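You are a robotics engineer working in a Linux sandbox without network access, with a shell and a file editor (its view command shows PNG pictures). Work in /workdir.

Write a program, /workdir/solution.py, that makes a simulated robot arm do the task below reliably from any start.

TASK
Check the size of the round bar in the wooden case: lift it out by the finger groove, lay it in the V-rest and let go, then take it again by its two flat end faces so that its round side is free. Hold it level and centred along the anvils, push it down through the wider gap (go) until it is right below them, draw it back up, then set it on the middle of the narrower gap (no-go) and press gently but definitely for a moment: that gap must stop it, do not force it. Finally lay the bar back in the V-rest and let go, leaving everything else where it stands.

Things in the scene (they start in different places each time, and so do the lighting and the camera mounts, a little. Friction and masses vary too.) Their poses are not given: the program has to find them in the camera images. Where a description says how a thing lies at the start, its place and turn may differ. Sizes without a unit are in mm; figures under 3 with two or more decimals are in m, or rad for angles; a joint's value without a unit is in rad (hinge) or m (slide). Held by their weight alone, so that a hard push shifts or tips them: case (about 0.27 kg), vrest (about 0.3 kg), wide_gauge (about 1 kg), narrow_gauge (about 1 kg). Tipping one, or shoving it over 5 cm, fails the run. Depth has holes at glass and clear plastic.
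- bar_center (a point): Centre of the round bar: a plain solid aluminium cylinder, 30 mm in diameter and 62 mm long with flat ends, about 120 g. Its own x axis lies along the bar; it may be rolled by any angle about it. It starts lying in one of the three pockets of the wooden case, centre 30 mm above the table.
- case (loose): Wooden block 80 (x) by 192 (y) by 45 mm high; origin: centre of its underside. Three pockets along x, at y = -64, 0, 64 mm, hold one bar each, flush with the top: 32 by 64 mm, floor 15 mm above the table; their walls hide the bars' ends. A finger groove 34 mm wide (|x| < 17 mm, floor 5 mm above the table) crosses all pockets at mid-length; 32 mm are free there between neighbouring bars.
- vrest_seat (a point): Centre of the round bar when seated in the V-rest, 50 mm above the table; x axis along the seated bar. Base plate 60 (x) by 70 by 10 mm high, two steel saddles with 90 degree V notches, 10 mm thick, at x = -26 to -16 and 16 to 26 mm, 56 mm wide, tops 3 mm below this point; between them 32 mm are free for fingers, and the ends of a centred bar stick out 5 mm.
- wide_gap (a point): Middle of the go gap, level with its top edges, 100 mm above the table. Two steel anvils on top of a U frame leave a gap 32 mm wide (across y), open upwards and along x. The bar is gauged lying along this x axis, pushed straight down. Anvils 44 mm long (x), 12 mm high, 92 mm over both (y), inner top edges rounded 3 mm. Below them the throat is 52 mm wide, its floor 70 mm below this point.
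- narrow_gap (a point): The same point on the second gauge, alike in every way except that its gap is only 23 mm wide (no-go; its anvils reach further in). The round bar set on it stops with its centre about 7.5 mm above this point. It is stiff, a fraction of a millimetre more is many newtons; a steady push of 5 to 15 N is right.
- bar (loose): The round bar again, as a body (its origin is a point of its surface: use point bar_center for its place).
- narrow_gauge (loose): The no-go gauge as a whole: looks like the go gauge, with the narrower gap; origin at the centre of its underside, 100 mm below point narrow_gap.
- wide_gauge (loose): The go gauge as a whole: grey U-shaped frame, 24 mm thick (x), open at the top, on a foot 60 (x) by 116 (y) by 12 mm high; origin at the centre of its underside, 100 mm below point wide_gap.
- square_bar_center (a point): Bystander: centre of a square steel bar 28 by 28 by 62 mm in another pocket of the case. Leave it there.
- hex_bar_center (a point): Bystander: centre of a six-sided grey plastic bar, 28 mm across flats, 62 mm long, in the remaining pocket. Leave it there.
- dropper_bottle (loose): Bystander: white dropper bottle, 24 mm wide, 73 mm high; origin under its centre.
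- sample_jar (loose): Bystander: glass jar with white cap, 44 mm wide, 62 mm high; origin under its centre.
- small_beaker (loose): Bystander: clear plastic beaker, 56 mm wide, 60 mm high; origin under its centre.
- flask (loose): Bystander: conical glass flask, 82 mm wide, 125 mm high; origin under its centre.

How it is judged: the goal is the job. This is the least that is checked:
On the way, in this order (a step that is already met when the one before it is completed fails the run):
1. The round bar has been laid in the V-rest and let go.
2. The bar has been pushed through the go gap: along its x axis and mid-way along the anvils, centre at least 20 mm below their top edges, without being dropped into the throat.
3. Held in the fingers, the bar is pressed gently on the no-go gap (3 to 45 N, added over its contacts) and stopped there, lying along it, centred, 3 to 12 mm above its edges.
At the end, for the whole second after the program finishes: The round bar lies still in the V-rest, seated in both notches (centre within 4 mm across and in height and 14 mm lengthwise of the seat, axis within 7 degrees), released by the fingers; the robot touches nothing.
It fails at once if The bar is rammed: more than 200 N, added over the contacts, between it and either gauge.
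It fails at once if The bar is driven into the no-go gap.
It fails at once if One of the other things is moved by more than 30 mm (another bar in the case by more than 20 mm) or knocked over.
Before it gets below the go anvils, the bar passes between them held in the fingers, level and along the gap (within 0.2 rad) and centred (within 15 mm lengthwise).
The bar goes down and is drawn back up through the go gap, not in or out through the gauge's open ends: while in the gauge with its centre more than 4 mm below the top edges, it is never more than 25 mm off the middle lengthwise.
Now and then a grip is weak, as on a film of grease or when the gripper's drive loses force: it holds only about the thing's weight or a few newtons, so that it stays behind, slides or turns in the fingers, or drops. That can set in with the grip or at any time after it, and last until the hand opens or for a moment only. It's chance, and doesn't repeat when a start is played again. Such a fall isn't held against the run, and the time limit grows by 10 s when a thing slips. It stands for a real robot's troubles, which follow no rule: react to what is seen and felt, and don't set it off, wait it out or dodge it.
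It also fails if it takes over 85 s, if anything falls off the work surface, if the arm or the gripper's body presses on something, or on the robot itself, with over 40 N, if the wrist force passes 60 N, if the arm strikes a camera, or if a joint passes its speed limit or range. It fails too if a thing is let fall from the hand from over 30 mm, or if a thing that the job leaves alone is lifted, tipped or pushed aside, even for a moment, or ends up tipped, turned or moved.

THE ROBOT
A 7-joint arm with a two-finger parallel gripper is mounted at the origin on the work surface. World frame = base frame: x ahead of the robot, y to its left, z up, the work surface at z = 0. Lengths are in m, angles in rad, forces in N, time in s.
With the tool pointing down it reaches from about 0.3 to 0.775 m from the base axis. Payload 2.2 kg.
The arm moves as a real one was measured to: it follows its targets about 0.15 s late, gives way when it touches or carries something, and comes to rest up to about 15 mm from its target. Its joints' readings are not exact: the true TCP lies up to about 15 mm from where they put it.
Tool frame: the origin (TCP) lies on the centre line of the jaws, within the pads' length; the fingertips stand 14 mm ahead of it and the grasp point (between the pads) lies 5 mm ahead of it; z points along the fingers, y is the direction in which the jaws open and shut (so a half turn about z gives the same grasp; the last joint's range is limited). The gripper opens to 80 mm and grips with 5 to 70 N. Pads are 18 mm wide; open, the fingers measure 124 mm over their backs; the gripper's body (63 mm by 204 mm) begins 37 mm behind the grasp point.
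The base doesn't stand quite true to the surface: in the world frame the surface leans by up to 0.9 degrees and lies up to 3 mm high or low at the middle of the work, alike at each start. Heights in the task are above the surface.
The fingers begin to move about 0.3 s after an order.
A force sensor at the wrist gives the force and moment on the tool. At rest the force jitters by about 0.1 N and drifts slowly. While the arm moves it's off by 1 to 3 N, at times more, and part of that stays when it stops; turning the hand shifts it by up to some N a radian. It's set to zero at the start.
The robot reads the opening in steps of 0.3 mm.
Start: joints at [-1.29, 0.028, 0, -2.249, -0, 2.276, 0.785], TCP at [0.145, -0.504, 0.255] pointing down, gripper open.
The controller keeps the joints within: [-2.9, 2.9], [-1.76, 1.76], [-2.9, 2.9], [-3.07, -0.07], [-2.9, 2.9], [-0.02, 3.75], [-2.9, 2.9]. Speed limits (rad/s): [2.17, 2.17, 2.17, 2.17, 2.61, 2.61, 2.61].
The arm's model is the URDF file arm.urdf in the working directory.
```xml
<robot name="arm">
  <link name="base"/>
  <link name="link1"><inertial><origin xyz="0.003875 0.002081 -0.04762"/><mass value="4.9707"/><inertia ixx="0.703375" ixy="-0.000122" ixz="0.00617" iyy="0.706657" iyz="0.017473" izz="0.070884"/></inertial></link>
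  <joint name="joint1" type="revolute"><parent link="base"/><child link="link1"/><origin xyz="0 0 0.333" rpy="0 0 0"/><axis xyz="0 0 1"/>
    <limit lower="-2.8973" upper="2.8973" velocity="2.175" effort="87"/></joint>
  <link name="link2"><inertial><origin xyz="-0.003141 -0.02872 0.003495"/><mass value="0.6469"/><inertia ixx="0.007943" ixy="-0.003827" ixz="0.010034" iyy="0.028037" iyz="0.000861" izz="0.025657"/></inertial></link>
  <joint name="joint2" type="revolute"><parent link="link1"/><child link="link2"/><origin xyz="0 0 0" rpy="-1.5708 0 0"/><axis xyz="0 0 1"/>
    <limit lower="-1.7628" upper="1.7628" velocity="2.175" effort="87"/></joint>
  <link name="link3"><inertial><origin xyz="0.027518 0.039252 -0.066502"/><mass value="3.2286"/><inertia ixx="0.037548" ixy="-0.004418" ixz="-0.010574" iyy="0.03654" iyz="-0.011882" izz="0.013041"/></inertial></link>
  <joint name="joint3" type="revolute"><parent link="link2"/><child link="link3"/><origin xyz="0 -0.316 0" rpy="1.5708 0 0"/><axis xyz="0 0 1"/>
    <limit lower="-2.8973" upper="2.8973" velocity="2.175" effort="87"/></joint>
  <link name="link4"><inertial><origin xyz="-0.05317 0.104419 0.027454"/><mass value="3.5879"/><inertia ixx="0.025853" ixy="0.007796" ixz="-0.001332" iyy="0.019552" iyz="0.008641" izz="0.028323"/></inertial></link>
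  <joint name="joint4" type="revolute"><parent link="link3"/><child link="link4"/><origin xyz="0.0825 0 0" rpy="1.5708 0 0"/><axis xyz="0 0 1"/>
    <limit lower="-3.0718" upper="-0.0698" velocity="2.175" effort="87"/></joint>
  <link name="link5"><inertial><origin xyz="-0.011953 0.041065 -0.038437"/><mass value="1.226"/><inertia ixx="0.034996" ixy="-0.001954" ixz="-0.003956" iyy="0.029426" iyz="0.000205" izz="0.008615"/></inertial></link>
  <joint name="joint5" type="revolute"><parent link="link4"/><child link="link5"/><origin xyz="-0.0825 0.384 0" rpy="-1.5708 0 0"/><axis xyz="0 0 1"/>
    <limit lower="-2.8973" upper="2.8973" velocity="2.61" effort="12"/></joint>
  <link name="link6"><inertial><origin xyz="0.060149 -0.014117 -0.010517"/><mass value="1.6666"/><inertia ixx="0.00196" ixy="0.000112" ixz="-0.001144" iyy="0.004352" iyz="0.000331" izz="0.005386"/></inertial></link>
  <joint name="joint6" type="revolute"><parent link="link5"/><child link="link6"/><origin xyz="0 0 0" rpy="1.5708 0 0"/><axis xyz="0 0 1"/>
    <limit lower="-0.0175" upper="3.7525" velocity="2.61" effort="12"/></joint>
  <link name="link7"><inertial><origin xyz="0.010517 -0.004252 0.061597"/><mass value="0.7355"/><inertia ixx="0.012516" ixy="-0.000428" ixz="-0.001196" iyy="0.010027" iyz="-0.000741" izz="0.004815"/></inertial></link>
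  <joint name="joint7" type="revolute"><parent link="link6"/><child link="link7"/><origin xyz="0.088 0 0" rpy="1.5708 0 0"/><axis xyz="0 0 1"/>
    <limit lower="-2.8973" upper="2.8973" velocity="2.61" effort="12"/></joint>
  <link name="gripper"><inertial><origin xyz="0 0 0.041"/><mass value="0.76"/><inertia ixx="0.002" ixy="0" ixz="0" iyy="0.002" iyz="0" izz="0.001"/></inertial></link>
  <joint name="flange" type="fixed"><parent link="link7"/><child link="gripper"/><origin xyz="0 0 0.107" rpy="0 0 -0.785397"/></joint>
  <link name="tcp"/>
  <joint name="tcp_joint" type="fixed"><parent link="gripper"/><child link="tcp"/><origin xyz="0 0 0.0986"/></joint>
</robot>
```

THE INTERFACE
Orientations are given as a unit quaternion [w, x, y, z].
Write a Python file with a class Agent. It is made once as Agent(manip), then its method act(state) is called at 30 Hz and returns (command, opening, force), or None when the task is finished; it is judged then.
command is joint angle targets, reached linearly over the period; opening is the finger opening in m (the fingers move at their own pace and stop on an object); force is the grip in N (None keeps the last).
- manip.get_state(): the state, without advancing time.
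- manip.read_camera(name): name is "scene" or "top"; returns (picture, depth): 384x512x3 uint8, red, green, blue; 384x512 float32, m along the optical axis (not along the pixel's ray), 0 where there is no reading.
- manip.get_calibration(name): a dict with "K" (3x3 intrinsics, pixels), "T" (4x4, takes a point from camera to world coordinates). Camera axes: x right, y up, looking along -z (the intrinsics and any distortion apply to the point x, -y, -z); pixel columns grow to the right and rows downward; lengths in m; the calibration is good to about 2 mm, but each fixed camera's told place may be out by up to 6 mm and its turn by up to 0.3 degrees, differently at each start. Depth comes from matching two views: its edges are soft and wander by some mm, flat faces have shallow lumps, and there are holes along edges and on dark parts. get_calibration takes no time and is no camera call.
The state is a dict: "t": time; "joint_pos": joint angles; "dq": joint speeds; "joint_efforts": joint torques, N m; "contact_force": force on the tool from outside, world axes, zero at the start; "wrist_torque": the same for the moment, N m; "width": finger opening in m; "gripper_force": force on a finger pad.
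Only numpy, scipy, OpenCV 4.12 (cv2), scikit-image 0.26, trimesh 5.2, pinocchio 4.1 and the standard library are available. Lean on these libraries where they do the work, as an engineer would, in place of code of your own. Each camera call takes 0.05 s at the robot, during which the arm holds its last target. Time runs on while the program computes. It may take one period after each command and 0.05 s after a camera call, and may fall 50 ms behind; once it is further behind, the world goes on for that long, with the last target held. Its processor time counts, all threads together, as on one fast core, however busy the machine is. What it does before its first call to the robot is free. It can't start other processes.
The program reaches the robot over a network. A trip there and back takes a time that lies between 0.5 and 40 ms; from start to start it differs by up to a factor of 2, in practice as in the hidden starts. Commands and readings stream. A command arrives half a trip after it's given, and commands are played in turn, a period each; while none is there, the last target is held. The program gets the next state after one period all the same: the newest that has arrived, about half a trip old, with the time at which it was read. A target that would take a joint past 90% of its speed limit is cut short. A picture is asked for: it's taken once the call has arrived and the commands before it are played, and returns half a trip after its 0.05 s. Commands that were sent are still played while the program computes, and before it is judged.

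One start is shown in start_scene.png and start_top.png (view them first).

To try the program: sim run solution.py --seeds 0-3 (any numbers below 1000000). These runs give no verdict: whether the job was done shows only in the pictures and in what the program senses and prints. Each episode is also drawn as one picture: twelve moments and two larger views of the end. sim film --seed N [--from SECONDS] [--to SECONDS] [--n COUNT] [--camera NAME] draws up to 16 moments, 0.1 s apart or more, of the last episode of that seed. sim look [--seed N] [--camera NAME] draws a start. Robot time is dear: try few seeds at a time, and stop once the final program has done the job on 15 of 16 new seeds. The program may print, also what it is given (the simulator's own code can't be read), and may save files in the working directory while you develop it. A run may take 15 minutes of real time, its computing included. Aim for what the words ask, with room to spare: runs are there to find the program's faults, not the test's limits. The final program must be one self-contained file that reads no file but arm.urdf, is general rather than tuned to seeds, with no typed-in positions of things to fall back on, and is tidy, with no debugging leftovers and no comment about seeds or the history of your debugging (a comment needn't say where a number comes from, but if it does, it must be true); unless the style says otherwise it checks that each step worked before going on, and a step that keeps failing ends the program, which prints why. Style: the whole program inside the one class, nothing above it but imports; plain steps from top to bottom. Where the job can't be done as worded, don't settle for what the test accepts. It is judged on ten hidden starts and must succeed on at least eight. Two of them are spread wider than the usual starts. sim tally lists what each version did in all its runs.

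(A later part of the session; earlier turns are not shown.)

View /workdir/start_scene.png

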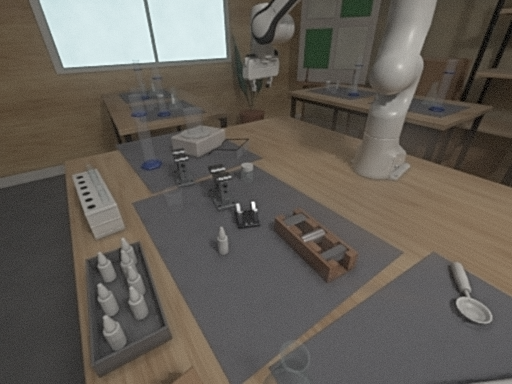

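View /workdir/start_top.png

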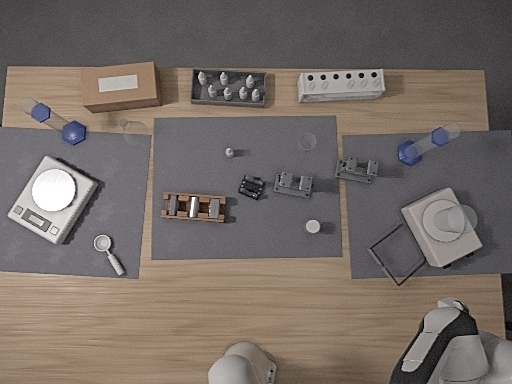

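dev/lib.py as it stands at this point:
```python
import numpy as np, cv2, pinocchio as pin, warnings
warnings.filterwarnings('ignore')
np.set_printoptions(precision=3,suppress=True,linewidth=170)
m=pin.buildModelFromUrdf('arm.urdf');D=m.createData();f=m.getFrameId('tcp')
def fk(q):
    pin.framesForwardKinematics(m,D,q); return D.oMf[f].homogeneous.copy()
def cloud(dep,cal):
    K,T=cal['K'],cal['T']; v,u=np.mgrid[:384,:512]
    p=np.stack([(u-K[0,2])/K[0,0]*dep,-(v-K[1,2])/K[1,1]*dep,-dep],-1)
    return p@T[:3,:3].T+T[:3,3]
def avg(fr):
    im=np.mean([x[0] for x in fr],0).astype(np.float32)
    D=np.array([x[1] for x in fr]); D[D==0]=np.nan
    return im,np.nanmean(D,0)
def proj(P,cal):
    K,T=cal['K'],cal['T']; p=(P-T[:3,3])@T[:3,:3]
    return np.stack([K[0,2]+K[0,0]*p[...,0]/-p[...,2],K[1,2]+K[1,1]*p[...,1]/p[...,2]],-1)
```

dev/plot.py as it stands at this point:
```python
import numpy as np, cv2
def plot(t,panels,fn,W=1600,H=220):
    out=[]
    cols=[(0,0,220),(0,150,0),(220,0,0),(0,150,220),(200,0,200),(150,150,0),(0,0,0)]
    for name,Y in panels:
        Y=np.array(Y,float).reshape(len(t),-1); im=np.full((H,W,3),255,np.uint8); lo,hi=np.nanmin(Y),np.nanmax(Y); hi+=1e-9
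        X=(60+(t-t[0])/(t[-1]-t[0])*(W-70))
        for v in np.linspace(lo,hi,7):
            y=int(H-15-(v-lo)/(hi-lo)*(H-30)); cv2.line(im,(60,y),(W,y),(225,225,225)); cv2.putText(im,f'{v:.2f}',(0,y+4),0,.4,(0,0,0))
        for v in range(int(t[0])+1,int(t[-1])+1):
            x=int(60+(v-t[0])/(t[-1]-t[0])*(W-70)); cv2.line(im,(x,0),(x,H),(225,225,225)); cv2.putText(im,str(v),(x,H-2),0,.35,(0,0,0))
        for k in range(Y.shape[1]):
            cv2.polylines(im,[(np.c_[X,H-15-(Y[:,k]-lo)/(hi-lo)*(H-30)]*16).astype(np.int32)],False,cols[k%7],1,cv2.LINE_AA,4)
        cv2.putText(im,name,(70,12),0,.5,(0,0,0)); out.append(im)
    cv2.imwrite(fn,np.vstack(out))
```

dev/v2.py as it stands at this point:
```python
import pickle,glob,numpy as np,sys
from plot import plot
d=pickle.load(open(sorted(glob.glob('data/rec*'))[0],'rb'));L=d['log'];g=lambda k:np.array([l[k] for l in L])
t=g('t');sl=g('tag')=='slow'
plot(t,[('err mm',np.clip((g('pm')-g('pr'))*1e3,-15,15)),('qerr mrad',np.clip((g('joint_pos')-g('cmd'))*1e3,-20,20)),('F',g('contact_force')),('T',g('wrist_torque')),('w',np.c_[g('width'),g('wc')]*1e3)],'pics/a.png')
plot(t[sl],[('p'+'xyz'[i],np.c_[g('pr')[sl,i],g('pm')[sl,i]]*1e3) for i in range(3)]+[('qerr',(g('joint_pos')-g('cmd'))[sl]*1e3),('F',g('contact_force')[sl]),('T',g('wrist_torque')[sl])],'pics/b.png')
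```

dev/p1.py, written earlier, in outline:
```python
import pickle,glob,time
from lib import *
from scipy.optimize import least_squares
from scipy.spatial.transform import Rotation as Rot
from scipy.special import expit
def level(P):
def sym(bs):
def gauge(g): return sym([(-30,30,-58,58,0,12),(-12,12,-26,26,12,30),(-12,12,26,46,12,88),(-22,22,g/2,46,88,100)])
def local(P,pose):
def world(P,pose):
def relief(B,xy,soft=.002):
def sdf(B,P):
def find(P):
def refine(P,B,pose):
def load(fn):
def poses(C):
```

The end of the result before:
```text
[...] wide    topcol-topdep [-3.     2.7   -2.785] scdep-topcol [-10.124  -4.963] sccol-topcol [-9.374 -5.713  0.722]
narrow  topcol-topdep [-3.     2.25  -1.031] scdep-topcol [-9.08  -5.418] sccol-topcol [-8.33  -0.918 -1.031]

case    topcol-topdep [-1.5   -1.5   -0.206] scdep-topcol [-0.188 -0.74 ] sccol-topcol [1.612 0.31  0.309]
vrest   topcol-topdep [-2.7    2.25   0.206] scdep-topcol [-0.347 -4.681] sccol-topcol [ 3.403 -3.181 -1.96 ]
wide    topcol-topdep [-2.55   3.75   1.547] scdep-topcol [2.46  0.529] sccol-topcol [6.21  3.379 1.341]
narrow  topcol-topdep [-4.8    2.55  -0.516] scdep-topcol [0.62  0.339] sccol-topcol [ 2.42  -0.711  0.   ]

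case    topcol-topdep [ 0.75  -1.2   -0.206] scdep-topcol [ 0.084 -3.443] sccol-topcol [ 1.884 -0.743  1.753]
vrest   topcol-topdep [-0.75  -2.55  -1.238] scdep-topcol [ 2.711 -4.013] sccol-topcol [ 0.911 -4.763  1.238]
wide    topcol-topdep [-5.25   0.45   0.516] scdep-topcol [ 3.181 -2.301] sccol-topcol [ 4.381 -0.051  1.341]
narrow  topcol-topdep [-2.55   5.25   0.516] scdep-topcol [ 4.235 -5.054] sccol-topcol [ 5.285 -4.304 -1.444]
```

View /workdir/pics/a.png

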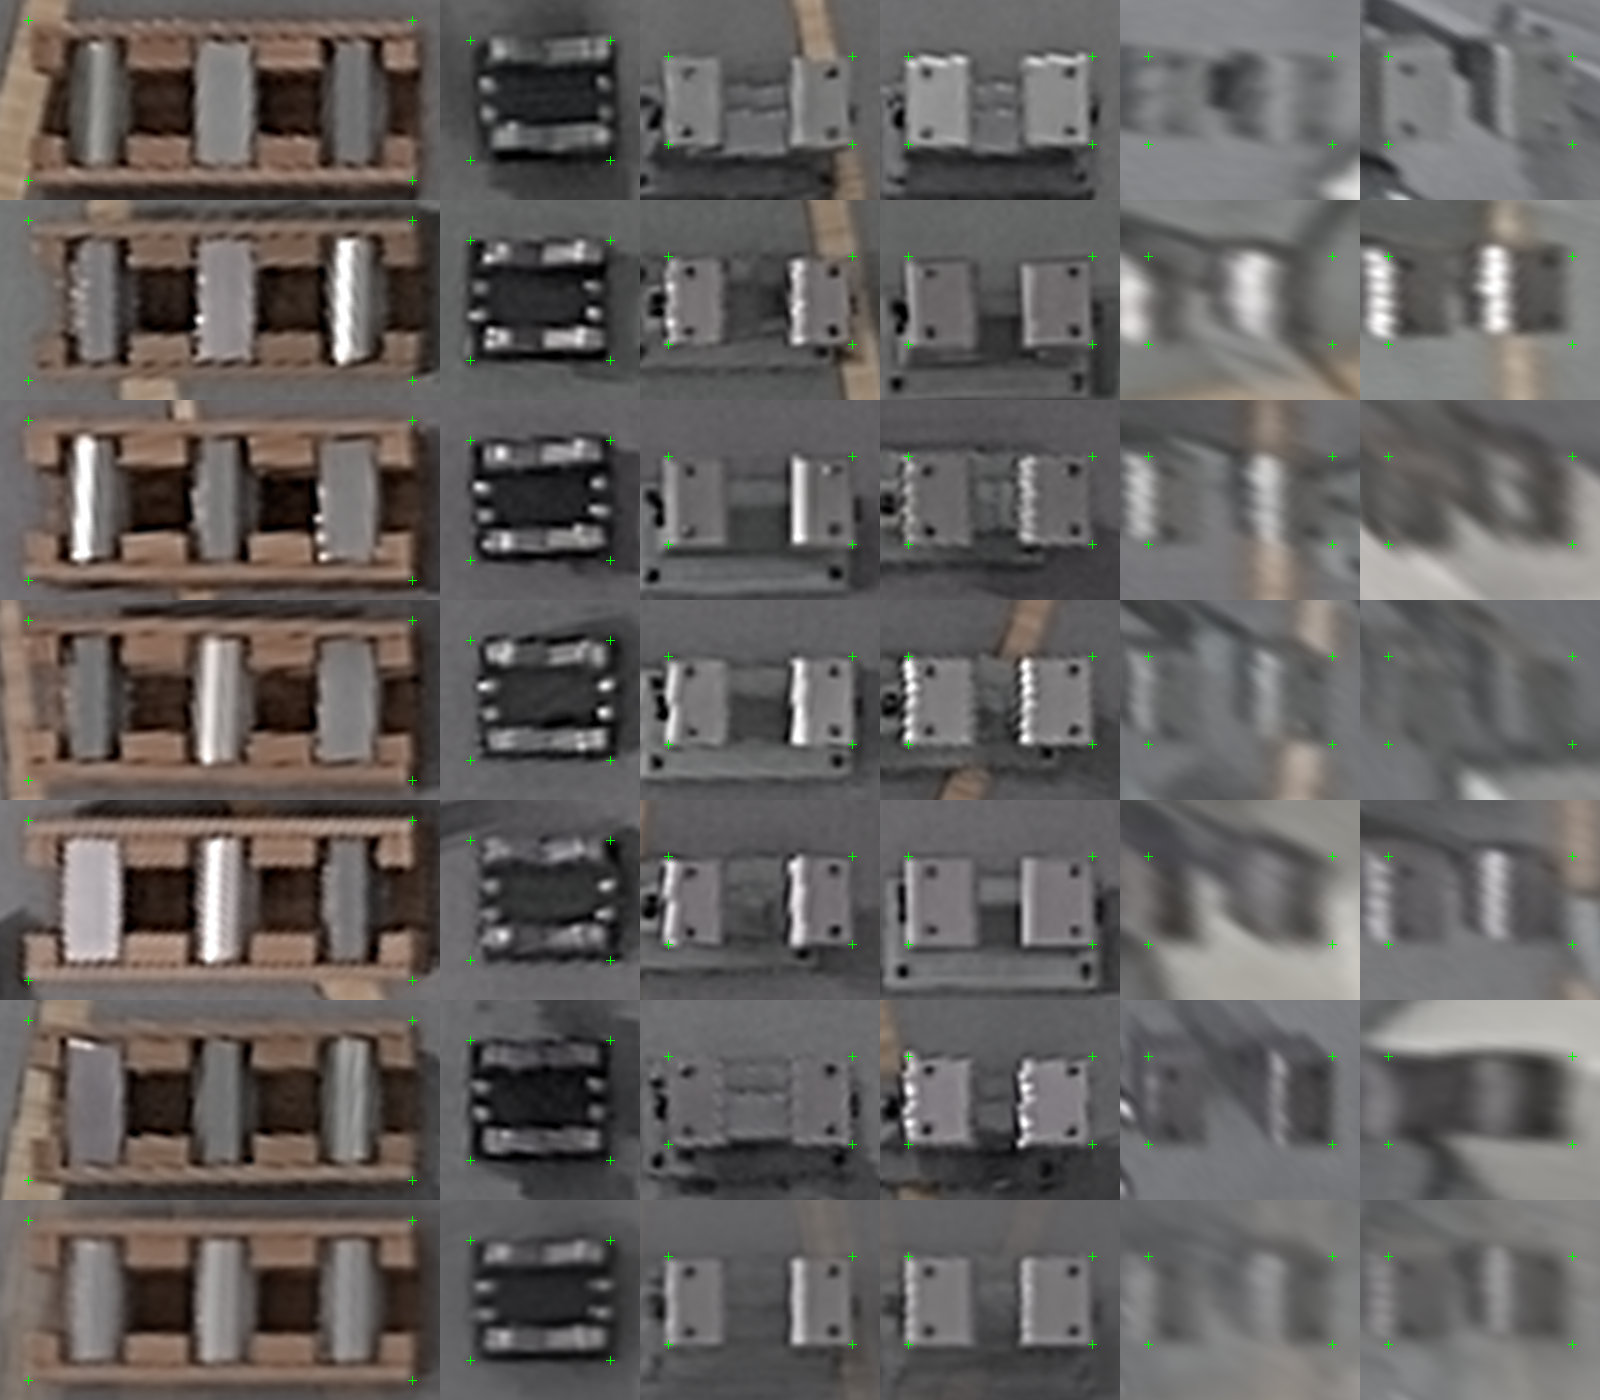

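```bash
cd /workdir; cat > dev/id2.py <<'E'
import pickle,glob
from lib import *
for fn in sorted(glob.glob('data/rec*')):
    d=pickle.load(open(fn,'rb'));L=d['log'];g=lambda k:np.array([l[k] for l in L])
    t,q,tau=g('t'),g('joint_pos'),g('joint_efforts'); v=np.gradient(q,t,axis=0); a=np.gradient(v,t,axis=0)
    G=np.array([pin.computeGeneralizedGravity(m,D,x).copy() for x in q])
    r=tau-np.array([pin.rnea(m,D,*x).copy() for x in zip(q,v,a)])
    for j in range(7):
        k=abs(v[:,j])>.004
        if k.sum()<10: continue
        A=np.c_[np.ones(len(t)),np.sign(v[:,j]),v[:,j],a[:,j]][k]; c=np.linalg.lstsq(A,r[k,j],rcond=None)[0]
        Gc=G[k,j]-G[k,j].mean(); A2=np.c_[A,Gc,Gc*A[:,1]];c2=np.linalg.lstsq(A2,r[k,j],rcond=None)[0]
        print(j+1,k.sum(),c,'%.3f'%(A@c-r[k,j]).std(),c2,'%.3f %.1f'%((A2@c2-r[k,j]).std(),G[k,j].mean()))
E
python dev/id2.py
```

```text
1 321 [-0.323  0.842 -0.48   0.126] 0.072 [-0.323  0.842 -0.48   0.126 -0.     0.   ] 0.072 -0.0
2 352 [-1.625  1.158  0.449  0.427] 0.104 [-1.625  1.164  0.389  0.309  0.027 -0.013] 0.072 -30.1
3 155 [-0.183  0.712 -3.401  0.644] 0.115 [-0.172  0.701 -2.832  0.643  0.022  0.32 ] 0.110 0.1
4 333 [ 0.666  0.865 -0.259  0.075] 0.101 [ 0.67   0.866 -0.277  0.063 -0.014  0.052] 0.096 19.6
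6 334 [-0.013  0.925  0.417  0.005] 0.081 [ 0.013  0.816 -0.165  0.042 -2.56   0.162] 0.025 2.3
7 332 [ 0.007  0.5   -0.034  0.036] 0.025 [ 0.008  0.498 -0.031  0.036  0.876 -2.822] 0.025 0.0
1 322 [-0.323  0.844 -0.49   0.125] 0.071 [-0.323  0.844 -0.49   0.125 -0.     0.   ] 0.071 0.0
2 352 [-1.624  1.156  0.456  0.428] 0.105 [-1.624  1.162  0.402  0.309  0.028 -0.012] 0.074 -30.1
3 155 [-0.185  0.715 -3.424  0.63 ] 0.114 [-0.173  0.705 -2.903  0.629  0.014  0.307] 0.109 0.1
4 332 [ 0.667  0.863 -0.252  0.075] 0.100 [ 0.671  0.864 -0.266  0.062 -0.018  0.05 ] 0.095 19.6
6 332 [-0.013  0.926  0.41   0.002] 0.082 [ 0.013  0.816 -0.169  0.039 -2.58   0.159] 0.026 2.3
7 331 [ 0.006  0.501 -0.036  0.037] 0.025 [ 0.007  0.5   -0.035  0.037 -0.401 -0.722] 0.025 0.0
```

```bash
cd /workdir; cat > dev/off.py <<'E'
from lib import *
from plot import plot
import collections,sys
KQ=np.diag([40,30,50,25,35,25,10.]);DQ=np.diag([4,6,5,5,3,2,1.]);KX=np.diag([750.]*3+[15]*3);DX=np.diag([37.]*3+[2]*3)
gid=m.getFrameId('gripper')
def KD(q):
    J=pin.computeFrameJacobian(m,D,q,gid,pin.LOCAL_WORLD_ALIGNED); return KQ+J.T@KX@J,DQ+J.T@DX@J
FC=np.array([.8,1.16,.68,.85,.8,.9,.49]);B=np.array([-.13,-1.6,0,.9,0,.06,.1])
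def ik(p,yaw,q):
    c,n=np.cos(yaw),np.sin(yaw); R=np.array([[c,n,0],[n,-c,0],[0,0,-1.]]); q=q.copy()
    for i in range(10):
        M=fk(q); e=np.r_[p-M[:3,3],pin.log3(R@M[:3,:3].T)]
        J=pin.computeFrameJacobian(m,D,q,f,pin.LOCAL_WORLD_ALIGNED); k=[0,1,3,4,5,6]; q[k]+=np.linalg.solve(J[:,k],e)
        if abs(e).max()<1e-7:break
    return q
def traj():
    p=np.array([.45,0,.2,0]);out=[p]*5
    for n,T,w in [((.5,.25,.15,.3),1.2,.8),((.5,.25,.04,.3),1.2,.8),((.5,.25,.15,.3),1,.1),((.55,-.3,.15,1.7),1.6,1),((.55,-.3,.11,1.7),1.5,.3),((.55,-.297,.11,1.7),.5,.5),((.55,-.297,.07,1.7),2,.5),((.55,-.297,.14,1.7),1.5,1)]:
        u=np.linspace(0,1,int(T*30)+1)[1:,None]; out+=list(p+(n-p)*u**3*(10-15*u+6*u*u))+[np.array(n)]*int(w*30); p=np.array(n)
    return np.array(out)
def run(fc=.9,e0=.001,v0=.005,ki=0,lag=3.5,kp=0,bias=0,fs=1,delay=3,lim=.4):
    X=traj(); q=np.array([0,0,0,-2.2,0,2.2,.8]);Q=[]
    for x in X: q=ik(x[:3],x[3],q);Q.append(q)
    Q=np.array(Q); q=Q[0].copy(); v=np.zeros(7); buf=collections.deque([q.copy()]*(delay+1)); I=np.zeros(7); fr=np.zeros(7); out=[]
    for i in range(len(Q)):
        r=lambda k:Q[max(i-k,0)]
        vr=(r(0)-r(1))*30; ar=(r(0)-2*r(1)+r(2))*900; k=int(lag); e=r(k)*(1-lag+k)+r(k+1)*(lag-k)-q
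        K,Dm=KD(r(0)); I=np.clip(I+ki*FC*np.clip(e/.002,-1,1)*(abs(e)>.0003)/30,-lim*FC,lim*FC)
        tau=B+I+Dm@vr+(pin.crba(m,D,r(0))+np.eye(7)*.1)@ar+fc*FC*np.clip(vr/v0+e/e0,-1,1)+kp*K@e
        buf.append(r(0)+np.linalg.solve(K,tau)); a=buf.popleft(); b=buf[0]
        M=fk(q); xr=fk(q+e); out.append(np.r_[(M[:3,3]-xr[:3,3])*1e3,pin.log3(M[:3,:3]@xr[:3,:3].T)*57.3])
        K,Dm=KD(q); Mi=np.linalg.inv(pin.crba(m,D,q)+np.eye(7)*.1); n=8;dt=1/30/n
        for s in range(n):
            c=a+(b-a)*(s+1)/n; v=v+dt*Mi@(K@(c-q)-Dm@v-B-bias*np.array([1,-1,1,1,0,-.5,.3])+fr)
            for it in range(3):
                for j in range(7):
                    nf=min(max(fr[j]-v[j]/(dt*Mi[j,j]),-FC[j]*fs),FC[j]*fs); v=v+dt*Mi[:,j]*(nf-fr[j]); fr[j]=nf
            q=q+v*dt
    return np.array(out)
R=[(str(k),run(**k)) for k in [dict(delay=2,lag=3),dict(delay=2,lag=3,bias=.2,fs=1.1),dict(delay=2,lag=3,bias=.2,fs=1.1,ki=1),dict(delay=2,lag=3,bias=.2,fs=1.1,ki=1,e0=.002,v0=.01),dict(delay=3,lag=3,bias=.2,fs=.9,ki=1,e0=.002,v0=.01),dict(delay=3,lag=4,bias=.2,fs=.9,ki=1,e0=.002,v0=.01)]]
plot(np.arange(len(R[0][1]))/30,[(n,np.clip(r,-3,3)) for n,r in R],'pics/a.png')
E
time python dev/off.py
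```

View /workdir/pics/a.png

```text

real	0m1.716s
user	0m1.989s
sys	0m0.024s
```

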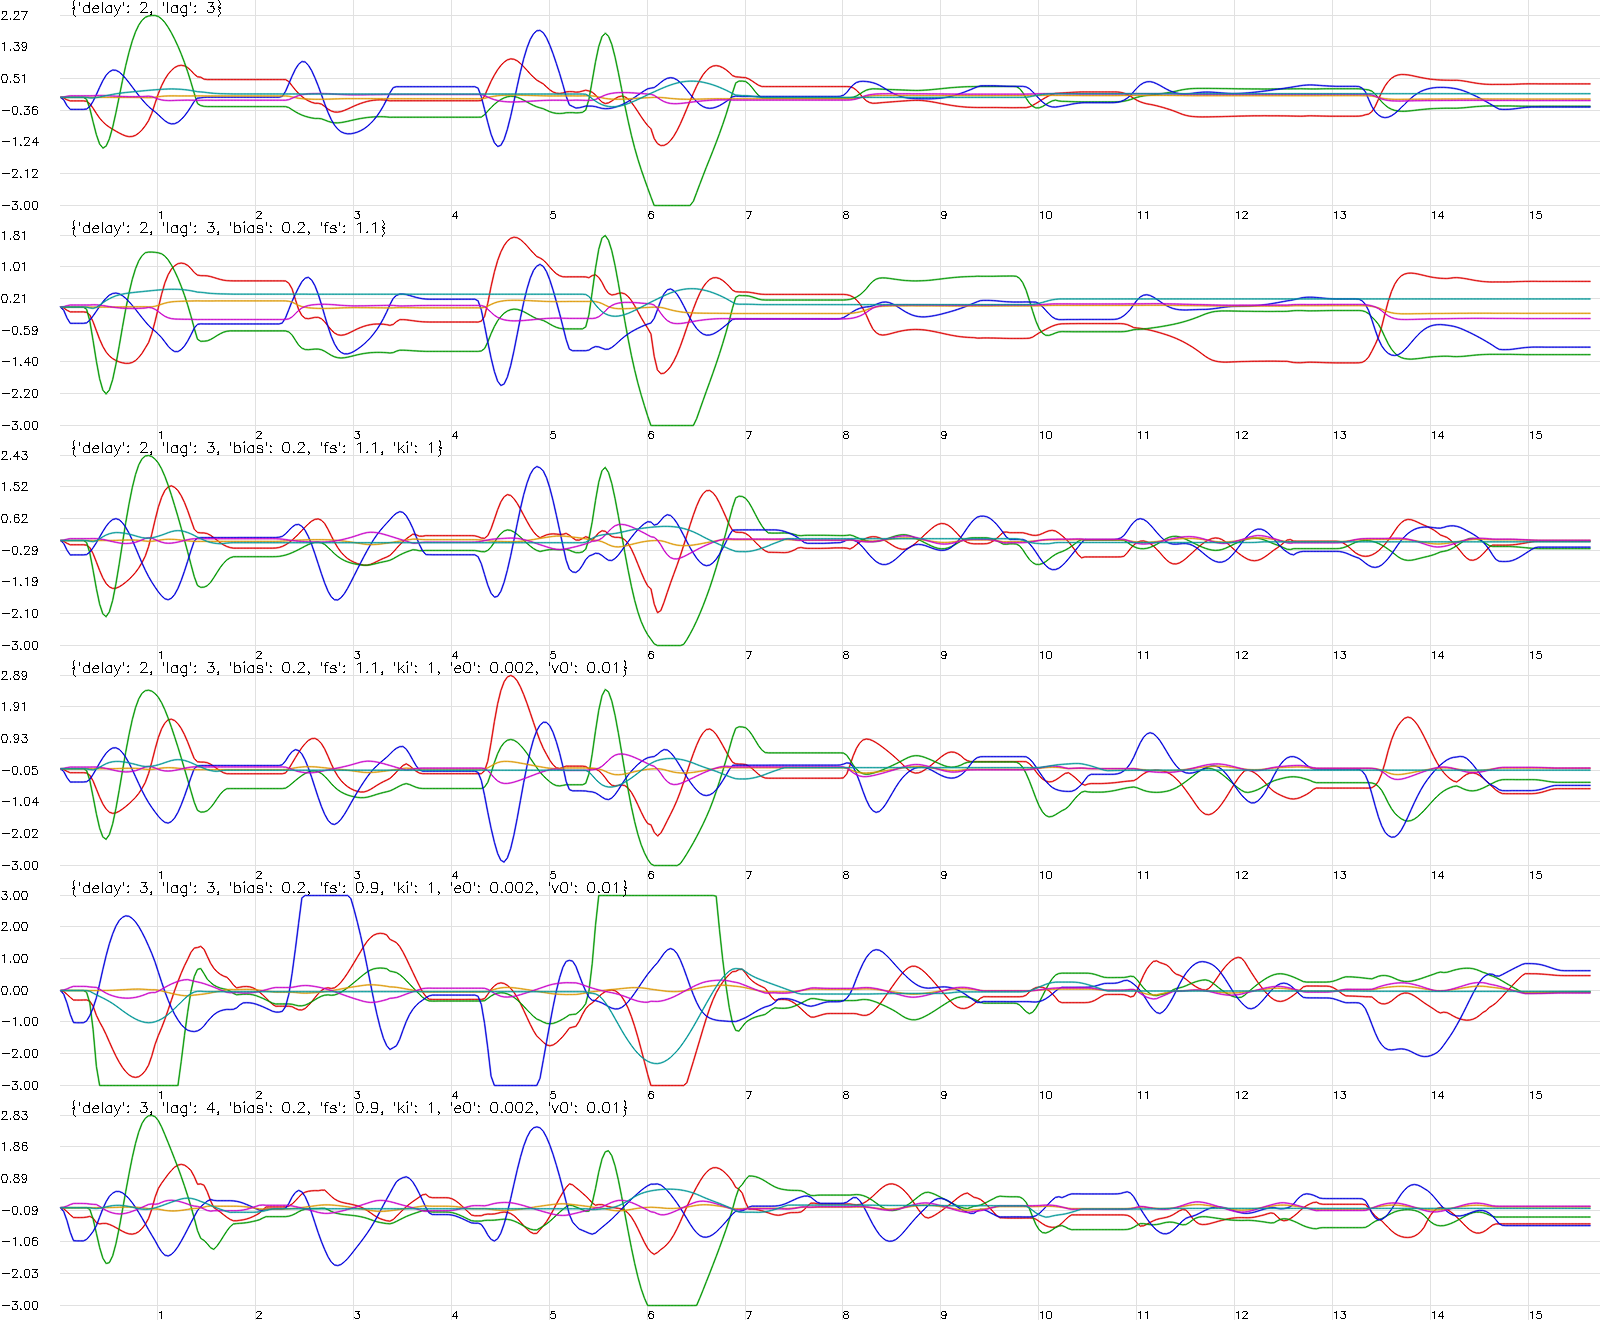

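```bash
cd /workdir; cat > dev/arm2.py <<'E'
import numpy as np, time, os, pickle, pinocchio as pin, collections
KQ=np.diag([40,30,50,25,35,25,10.]);DQ=np.diag([4,6,5,5,3,2,1.]);KX=np.diag([750.]*3+[15]*3);DX=np.diag([37.]*3+[2]*3)
FC=np.array([.8,1.16,.68,.85,.8,.9,.49]);B=np.array([-.13,-1.6,0,.9,0,.06,.1])
class Agent:
    def __init__(s, m):
        s.m=m; s.model=pin.buildModelFromUrdf('arm.urdf'); s.data=s.model.createData(); s.f=s.model.getFrameId('tcp');s.gid=s.model.getFrameId('gripper')
        s.g=s.run(); s.log=[]; s.shots=[]; s.w=0.08; s.tag=''; s.H=None; s.I=np.zeros(7)
    def fk(s,q):
        pin.framesForwardKinematics(s.model,s.data,q); return s.data.oMf[s.f].copy()
    def ik(s,p,yaw,q):
        c,n=np.cos(yaw),np.sin(yaw); R=np.array([[c,n,0],[n,-c,0],[0,0,-1.]]); q=q.copy()
        for i in range(10):
            M=s.fk(q); e=np.r_[p-M.translation,pin.log3(R@M.rotation.T)]
            J=pin.computeFrameJacobian(s.model,s.data,q,s.f,pin.LOCAL_WORLD_ALIGNED)
            k=[0,1,3,4,5,6]; q[k]+=np.linalg.solve(J[:,k],e)
            if abs(e).max()<1e-6:break
        return q
    def act(s,st):
        s.st=st
        try: next(s.g)
        except StopIteration:
            pickle.dump(dict(log=s.log,shots=s.shots,cal={n:s.m.get_calibration(n) for n in ['top','scene']}),open(f'/workdir/data/hand_{s.m.get_calibration("top")["T"][0,3]:.5f}.pk','wb')); return None
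        if s.H is None: s.H=collections.deque([s.q]*6,6)
        s.H.appendleft(s.q); H=s.H; v=(H[0]-H[1])*30; a=(H[0]-2*H[1]+H[2])*900; ref=(H[3]+H[4])/2; e=ref-st['joint_pos']
        J=pin.computeFrameJacobian(s.model,s.data,s.q,s.gid,pin.LOCAL_WORLD_ALIGNED); K=KQ+J.T@KX@J; D=DQ+J.T@DX@J
        s.I=np.clip(s.I+.5*FC*np.clip(e/.002,-1,1)*(abs(e)>.0003)/30,-.4*FC,.4*FC)
        tau=B+s.I+D@v+(pin.crba(s.model,s.data,s.q)+np.eye(7)*.1)@a+.9*FC*np.clip(v/.005+e/.001,-1,1)
        cmd=s.q+np.linalg.solve(K,tau)
        s.log.append(dict(st,cmd=cmd,ref=ref,I=s.I,tag=s.tag,pr=s.fk(ref).translation.copy(),pm=s.fk(st['joint_pos']).translation.copy(),wc=s.w))
        return cmd,s.w,20
    def move(s,p,yaw,T,lin=False):
        p0,y0=s.p.copy(),s.yaw; n=int(T*30)
        for i in range(1,n+1):
            u=i/n; u=u if lin else u**3*(10-15*u+6*u*u)
            s.p=p0+(np.array(p)-p0)*u; s.yaw=y0+(yaw-y0)*u; s.q=s.ik(s.p,s.yaw,s.q); yield
    def wait(s,T):
        for i in range(int(T*30)): yield
    def shot(s,cams=('scene',),n=2):
        s.shots.append(dict(st=s.st,**{c:[s.m.read_camera(c) for i in range(n)] for c in cams}))
    def run(s):
        s.q=s.st['joint_pos'].copy(); M=s.fk(s.q); s.p=M.translation.copy(); s.yaw=np.arctan2(M.rotation[1,0],M.rotation[0,0]);s.q=s.ik(s.p,s.yaw,s.q)
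        s.shot(('top','scene'),4)
        for p,y,T in [((.5,.1,.17),-1.57,2.2),((.5,.1,.17),-.4,1.4),((.5,.1,.17),.4,1),((.5,.1,.17),1.57,1.4),((.5,.1,.17),2.7,1.4),((.55,-.3,.17),1.57,1.6),((.62,-.1,.17),1.3,1.2),((.42,-.1,.17),1.9,1.2),((.42,.25,.17),-.3,2.4),((.58,.3,.17),.3,1.2)]:
            yield from s.move(p,y,T); yield from s.wait(.4); s.shot()
        s.tag='slow'
        for d in [(0,0,.03),(0,0,-.03),(0,.004,0),(-.004,0,0)]:
            yield from s.move(s.p+d,s.yaw,1.2,True); yield from s.wait(.4)
E
sim run dev/arm2.py --seeds 6-8; cat > dev/v2.py <<'E'
import pickle,glob,numpy as np,sys
from plot import plot
d=pickle.load(open(sorted(glob.glob('data/hand*'))[0],'rb'));L=d['log'];g=lambda k:np.array([l[k] for l in L])
t=g('t');sl=g('tag')=='slow'
plot(t,[('err mm',np.clip((g('pm')-g('pr'))*1e3,-4,4)),('qerr mrad',np.clip((g('joint_pos')-g('ref'))*1e3,-10,10)),('I',g('I')),('F',g('contact_force')),('T',g('wrist_torque'))],'pics/a.png')
E
python dev/v2.py
```

View /workdir/pics/a.png

```text
seed 6: ran (28.47 s, 0.06 s of it while the program computed)
  peaks (forces smoothed over 0.04 s; joint_speed as a share of its limit): {'wrist_N': 1.48, 'joint_speed': 0.89}
seed 7: ran (28.54 s, 0.11 s of it while the program computed)
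  peaks (forces smoothed over 0.04 s; joint_speed as a share of its limit): {'wrist_N': 1.47, 'joint_speed': 0.89}
seed 8: ran (28.59 s, 0.12 s of it while the program computed)
  peaks (forces smoothed over 0.04 s; joint_speed as a share of its limit): {'wrist_N': 1.47, 'joint_speed': 0.89}
seed 6 drawn, picture: /workdir/pics/film_11_6.png
seed 7 drawn, picture: /workdir/pics/film_11_7.png
seed 8 drawn, picture: /workdir/pics/film_11_8.png
3 run
```

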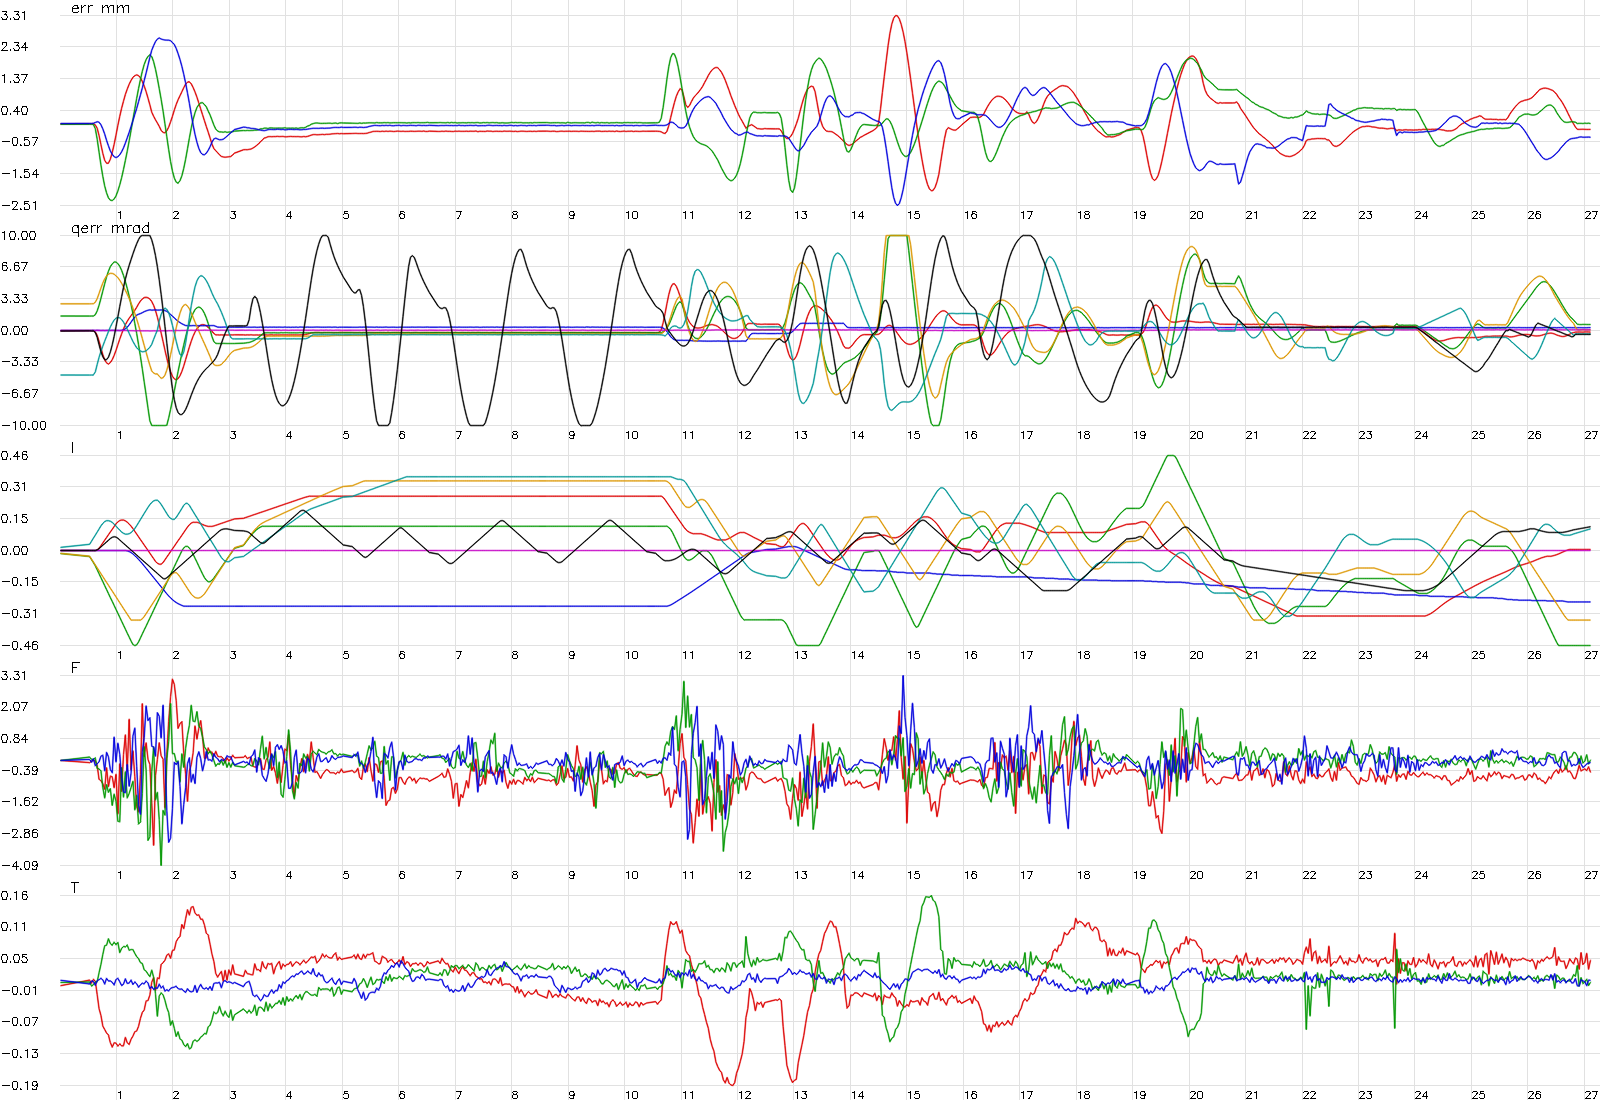

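```bash
cd /workdir; cat > dev/h1.py <<'E'
from p1 import *
S=[]
for si,fn in enumerate(sorted(glob.glob('data/hand*'))):
    d=pickle.load(open(fn,'rb')); cal=d['cal']['scene']
    for s in d['shots'][1:]:
        im,dep=avg(s['scene']); M=fk(s['st']['joint_pos']); P=cloud(dep,cal)
        n=np.cross(np.gradient(P,axis=0),np.gradient(P,axis=1)); n/=np.linalg.norm(n,axis=-1,keepdims=True); r=P-cal['T'][:3,3]; r/=np.linalg.norm(r,axis=-1,keepdims=True)
        P=(P[abs((n*r).sum(-1))>.25]-M[:3,3])@M[:3,:3]
        S.append(dict(si=si,M=M,q=s['st']['joint_pos'],im=im,cal=cal,P=P[(abs(P[:,0])<.07)&(abs(P[:,1])<.125)&(P[:,2]<.02)&(P[:,2]>-.22)]))
pickle.dump(S,open('data/S.pk','wb'))
def dist(P,a):
    x,y,z=P.T; r=a[3]
    u=abs(x)-a[0]+r; v=abs(y)-np.where(y<0,a[1],a[2])-np.where(y<0,a[5],a[6])*(z+.055)+r
    body=np.hypot(np.maximum(u,0),np.maximum(v,0))+np.minimum(np.maximum(u,v),0)-r
    return np.where(z>-.09,body,np.hypot(x,y)-a[4])
def mv(P,x): return (P-x[:3])@Rot.from_rotvec([0,0,x[3]]).as_matrix()
a=np.array([.018,.1,.1,.008,.044,0,0])
for s in S:
    P=s['P']; k=((P[:,2]>-.068)&(P[:,2]<-.042))|((P[:,2]>-.15)&(P[:,2]<-.115)&(P[:,1]<.01)); s['Q']=P[k]
# one offset per start, shared shape
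def res(x): return np.concatenate([dist(mv(s['Q'],np.r_[(np.r_[x[7+3*s['si']:9+3*s['si']],0]@s['M'][:3,:3]),x[9+3*s['si']]]),x[:7]) for i,s in enumerate(S) if i%10<5])
x=least_squares(res,np.r_[a,np.zeros(9)],loss='cauchy',f_scale=.002).x; a=x[:7]; print(x*1e3)
views=[np.zeros((960,1000),np.float32),np.zeros((960,560),np.float32),np.zeros((560,1000),np.float32)]
for s in S:
    r=least_squares(lambda x:dist(mv(s['Q'],np.r_[x[:2],0,x[2]]),a),np.zeros(3),loss='cauchy',f_scale=.002,x_scale=[1,1,10]); x=np.r_[r.x[:2],0,r.x[2]]
    print(s['si'],s['M'][:3,3],'%.2f'%np.arctan2(s['M'][1,0],s['M'][0,0]),s['M'][:3,:3]@x[:3]*1e3,'%.2f'%(x[3]*57.3),len(s['Q']),'%.2f'%(np.median(abs(r.fun))*1e3))
    if s['si']==0:
        P=mv(s['P'],x); I=(P*4000+[280,500,880]).astype(int).clip(0,[559,999,959])
        k=abs(P[:,0])<.012; np.add.at(views[0],(I[k,2],I[k,1]),1)
        k=(P[:,1]<.0)&(P[:,1]>-.08); np.add.at(views[1],(I[k,2],I[k,0]),1)
        k=(P[:,2]>-.068)&(P[:,2]<-.042); np.add.at(views[2],(I[k,0],I[k,1]),1)
im=np.vstack([np.hstack(views[:2]),np.hstack([views[2],np.zeros((560,560))])]); im=255-np.clip(cv2.GaussianBlur(im,(0,0),1)*1200,0,255); im[::40]*=.8; im[:,20::40]*=.8; cv2.imwrite('pics/a.png',im)
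E
python dev/h1.py
```

View /workdir/pics/a.png

```text
[17.556 98.856 98.949  3.162 44.243 94.116 95.632 -7.5    0.954  9.307 -2.314  0.549  6.977 -0.324  3.138  5.167]
0 [0.499 0.1   0.17 ] -1.57 [-7.044  1.037  0.011] 0.88 1892 0.63
0 [0.5  0.1  0.17] -0.41 [-7.04   0.631  0.005] 0.26 1418 0.66
0 [0.5  0.1  0.17] 0.40 [-7.772  0.785  0.004] 0.43 2014 0.68
0 [0.5  0.1  0.17] 1.57 [-7.233  1.109  0.004] 0.31 1319 0.70
0 [0.5  0.1  0.17] 2.70 [-8.269  1.433  0.005] 2.10 337 0.48
0 [ 0.55 -0.3   0.17] 1.57 [-3.001  1.998  0.002] 0.31 756 1.31
0 [ 0.62 -0.1   0.17] 1.30 [-2.497  0.805 -0.003] 0.45 1359 0.89
0 [ 0.42 -0.1   0.17] 1.90 [-8.241  1.247 -0.014] -0.08 576 0.90
0 [0.42 0.25 0.17] -0.30 [-7.98   0.925  0.002] 0.58 2995 0.64
0 [0.581 0.301 0.169] 0.30 [-7.518  1.466  0.003] 0.26 5018 0.60
1 [0.499 0.1   0.17 ] -1.57 [-1.894  0.515  0.003] 0.60 1624 0.56
1 [0.5  0.1  0.17] -0.41 [-2.204  0.636  0.001] 0.13 1254 0.54
1 [0.5  0.1  0.17] 0.40 [-2.359  0.278  0.001] 0.42 1694 0.61
1 [0.5  0.1  0.17] 1.57 [-2.61   0.57   0.001] 0.16 1069 0.66
1 [0.5  0.1  0.17] 2.70 [-2.916  0.978  0.001] 1.67 396 0.48
1 [ 0.55 -0.3   0.17] 1.57 [ 3.338  2.46  -0.001] 0.04 635 1.06
1 [ 0.62 -0.1   0.17] 1.30 [1.827 0.808 0.002] 0.71 1158 0.87
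1 [ 0.42 -0.1   0.17] 1.90 [-1.868  2.147 -0.004] 0.01 485 0.90
1 [0.42 0.25 0.17] -0.30 [-2.37  -0.095  0.001] 0.53 2391 0.60
1 [0.581 0.301 0.169] 0.30 [-2.454  1.192  0.001] 0.36 3987 0.65
2 [0.499 0.1   0.17 ] -1.57 [-0.416  3.211 -0.   ] 0.40 1700 0.68
2 [0.5  0.1  0.17] -0.41 [ 0.132  2.715 -0.   ] 0.12 1266 0.54
2 [0.5  0.1  0.17] 0.40 [-0.165  2.679 -0.   ] 0.26 1796 0.57
2 [0.5  0.1  0.17] 1.57 [-2.134  3.44   0.001] 0.14 1078 0.61
2 [0.5  0.1  0.17] 2.70 [ 0.431  3.011 -0.   ] 0.64 303 0.51
2 [ 0.55 -0.3   0.17] 1.57 [ 8.466  8.294 -0.003] -0.13 681 1.17
2 [ 0.62 -0.1   0.17] 1.30 [4.317 5.843 0.005] 0.14 1247 0.85
2 [ 0.42 -0.1   0.17] 1.90 [1.83  5.803 0.001] 0.26 498 0.86
2 [0.42 0.25 0.17] -0.30 [-0.77   0.889  0.   ] -0.06 2461 0.58
2 [0.581 0.301 0.169] 0.30 [-1.943  2.788  0.001] 0.11 3908 0.50
[ WARN:0@2.110] global loadsave.cpp:1063 imwrite_ Unsupported depth image for selected encoder is fallbacked to CV_8U.
```

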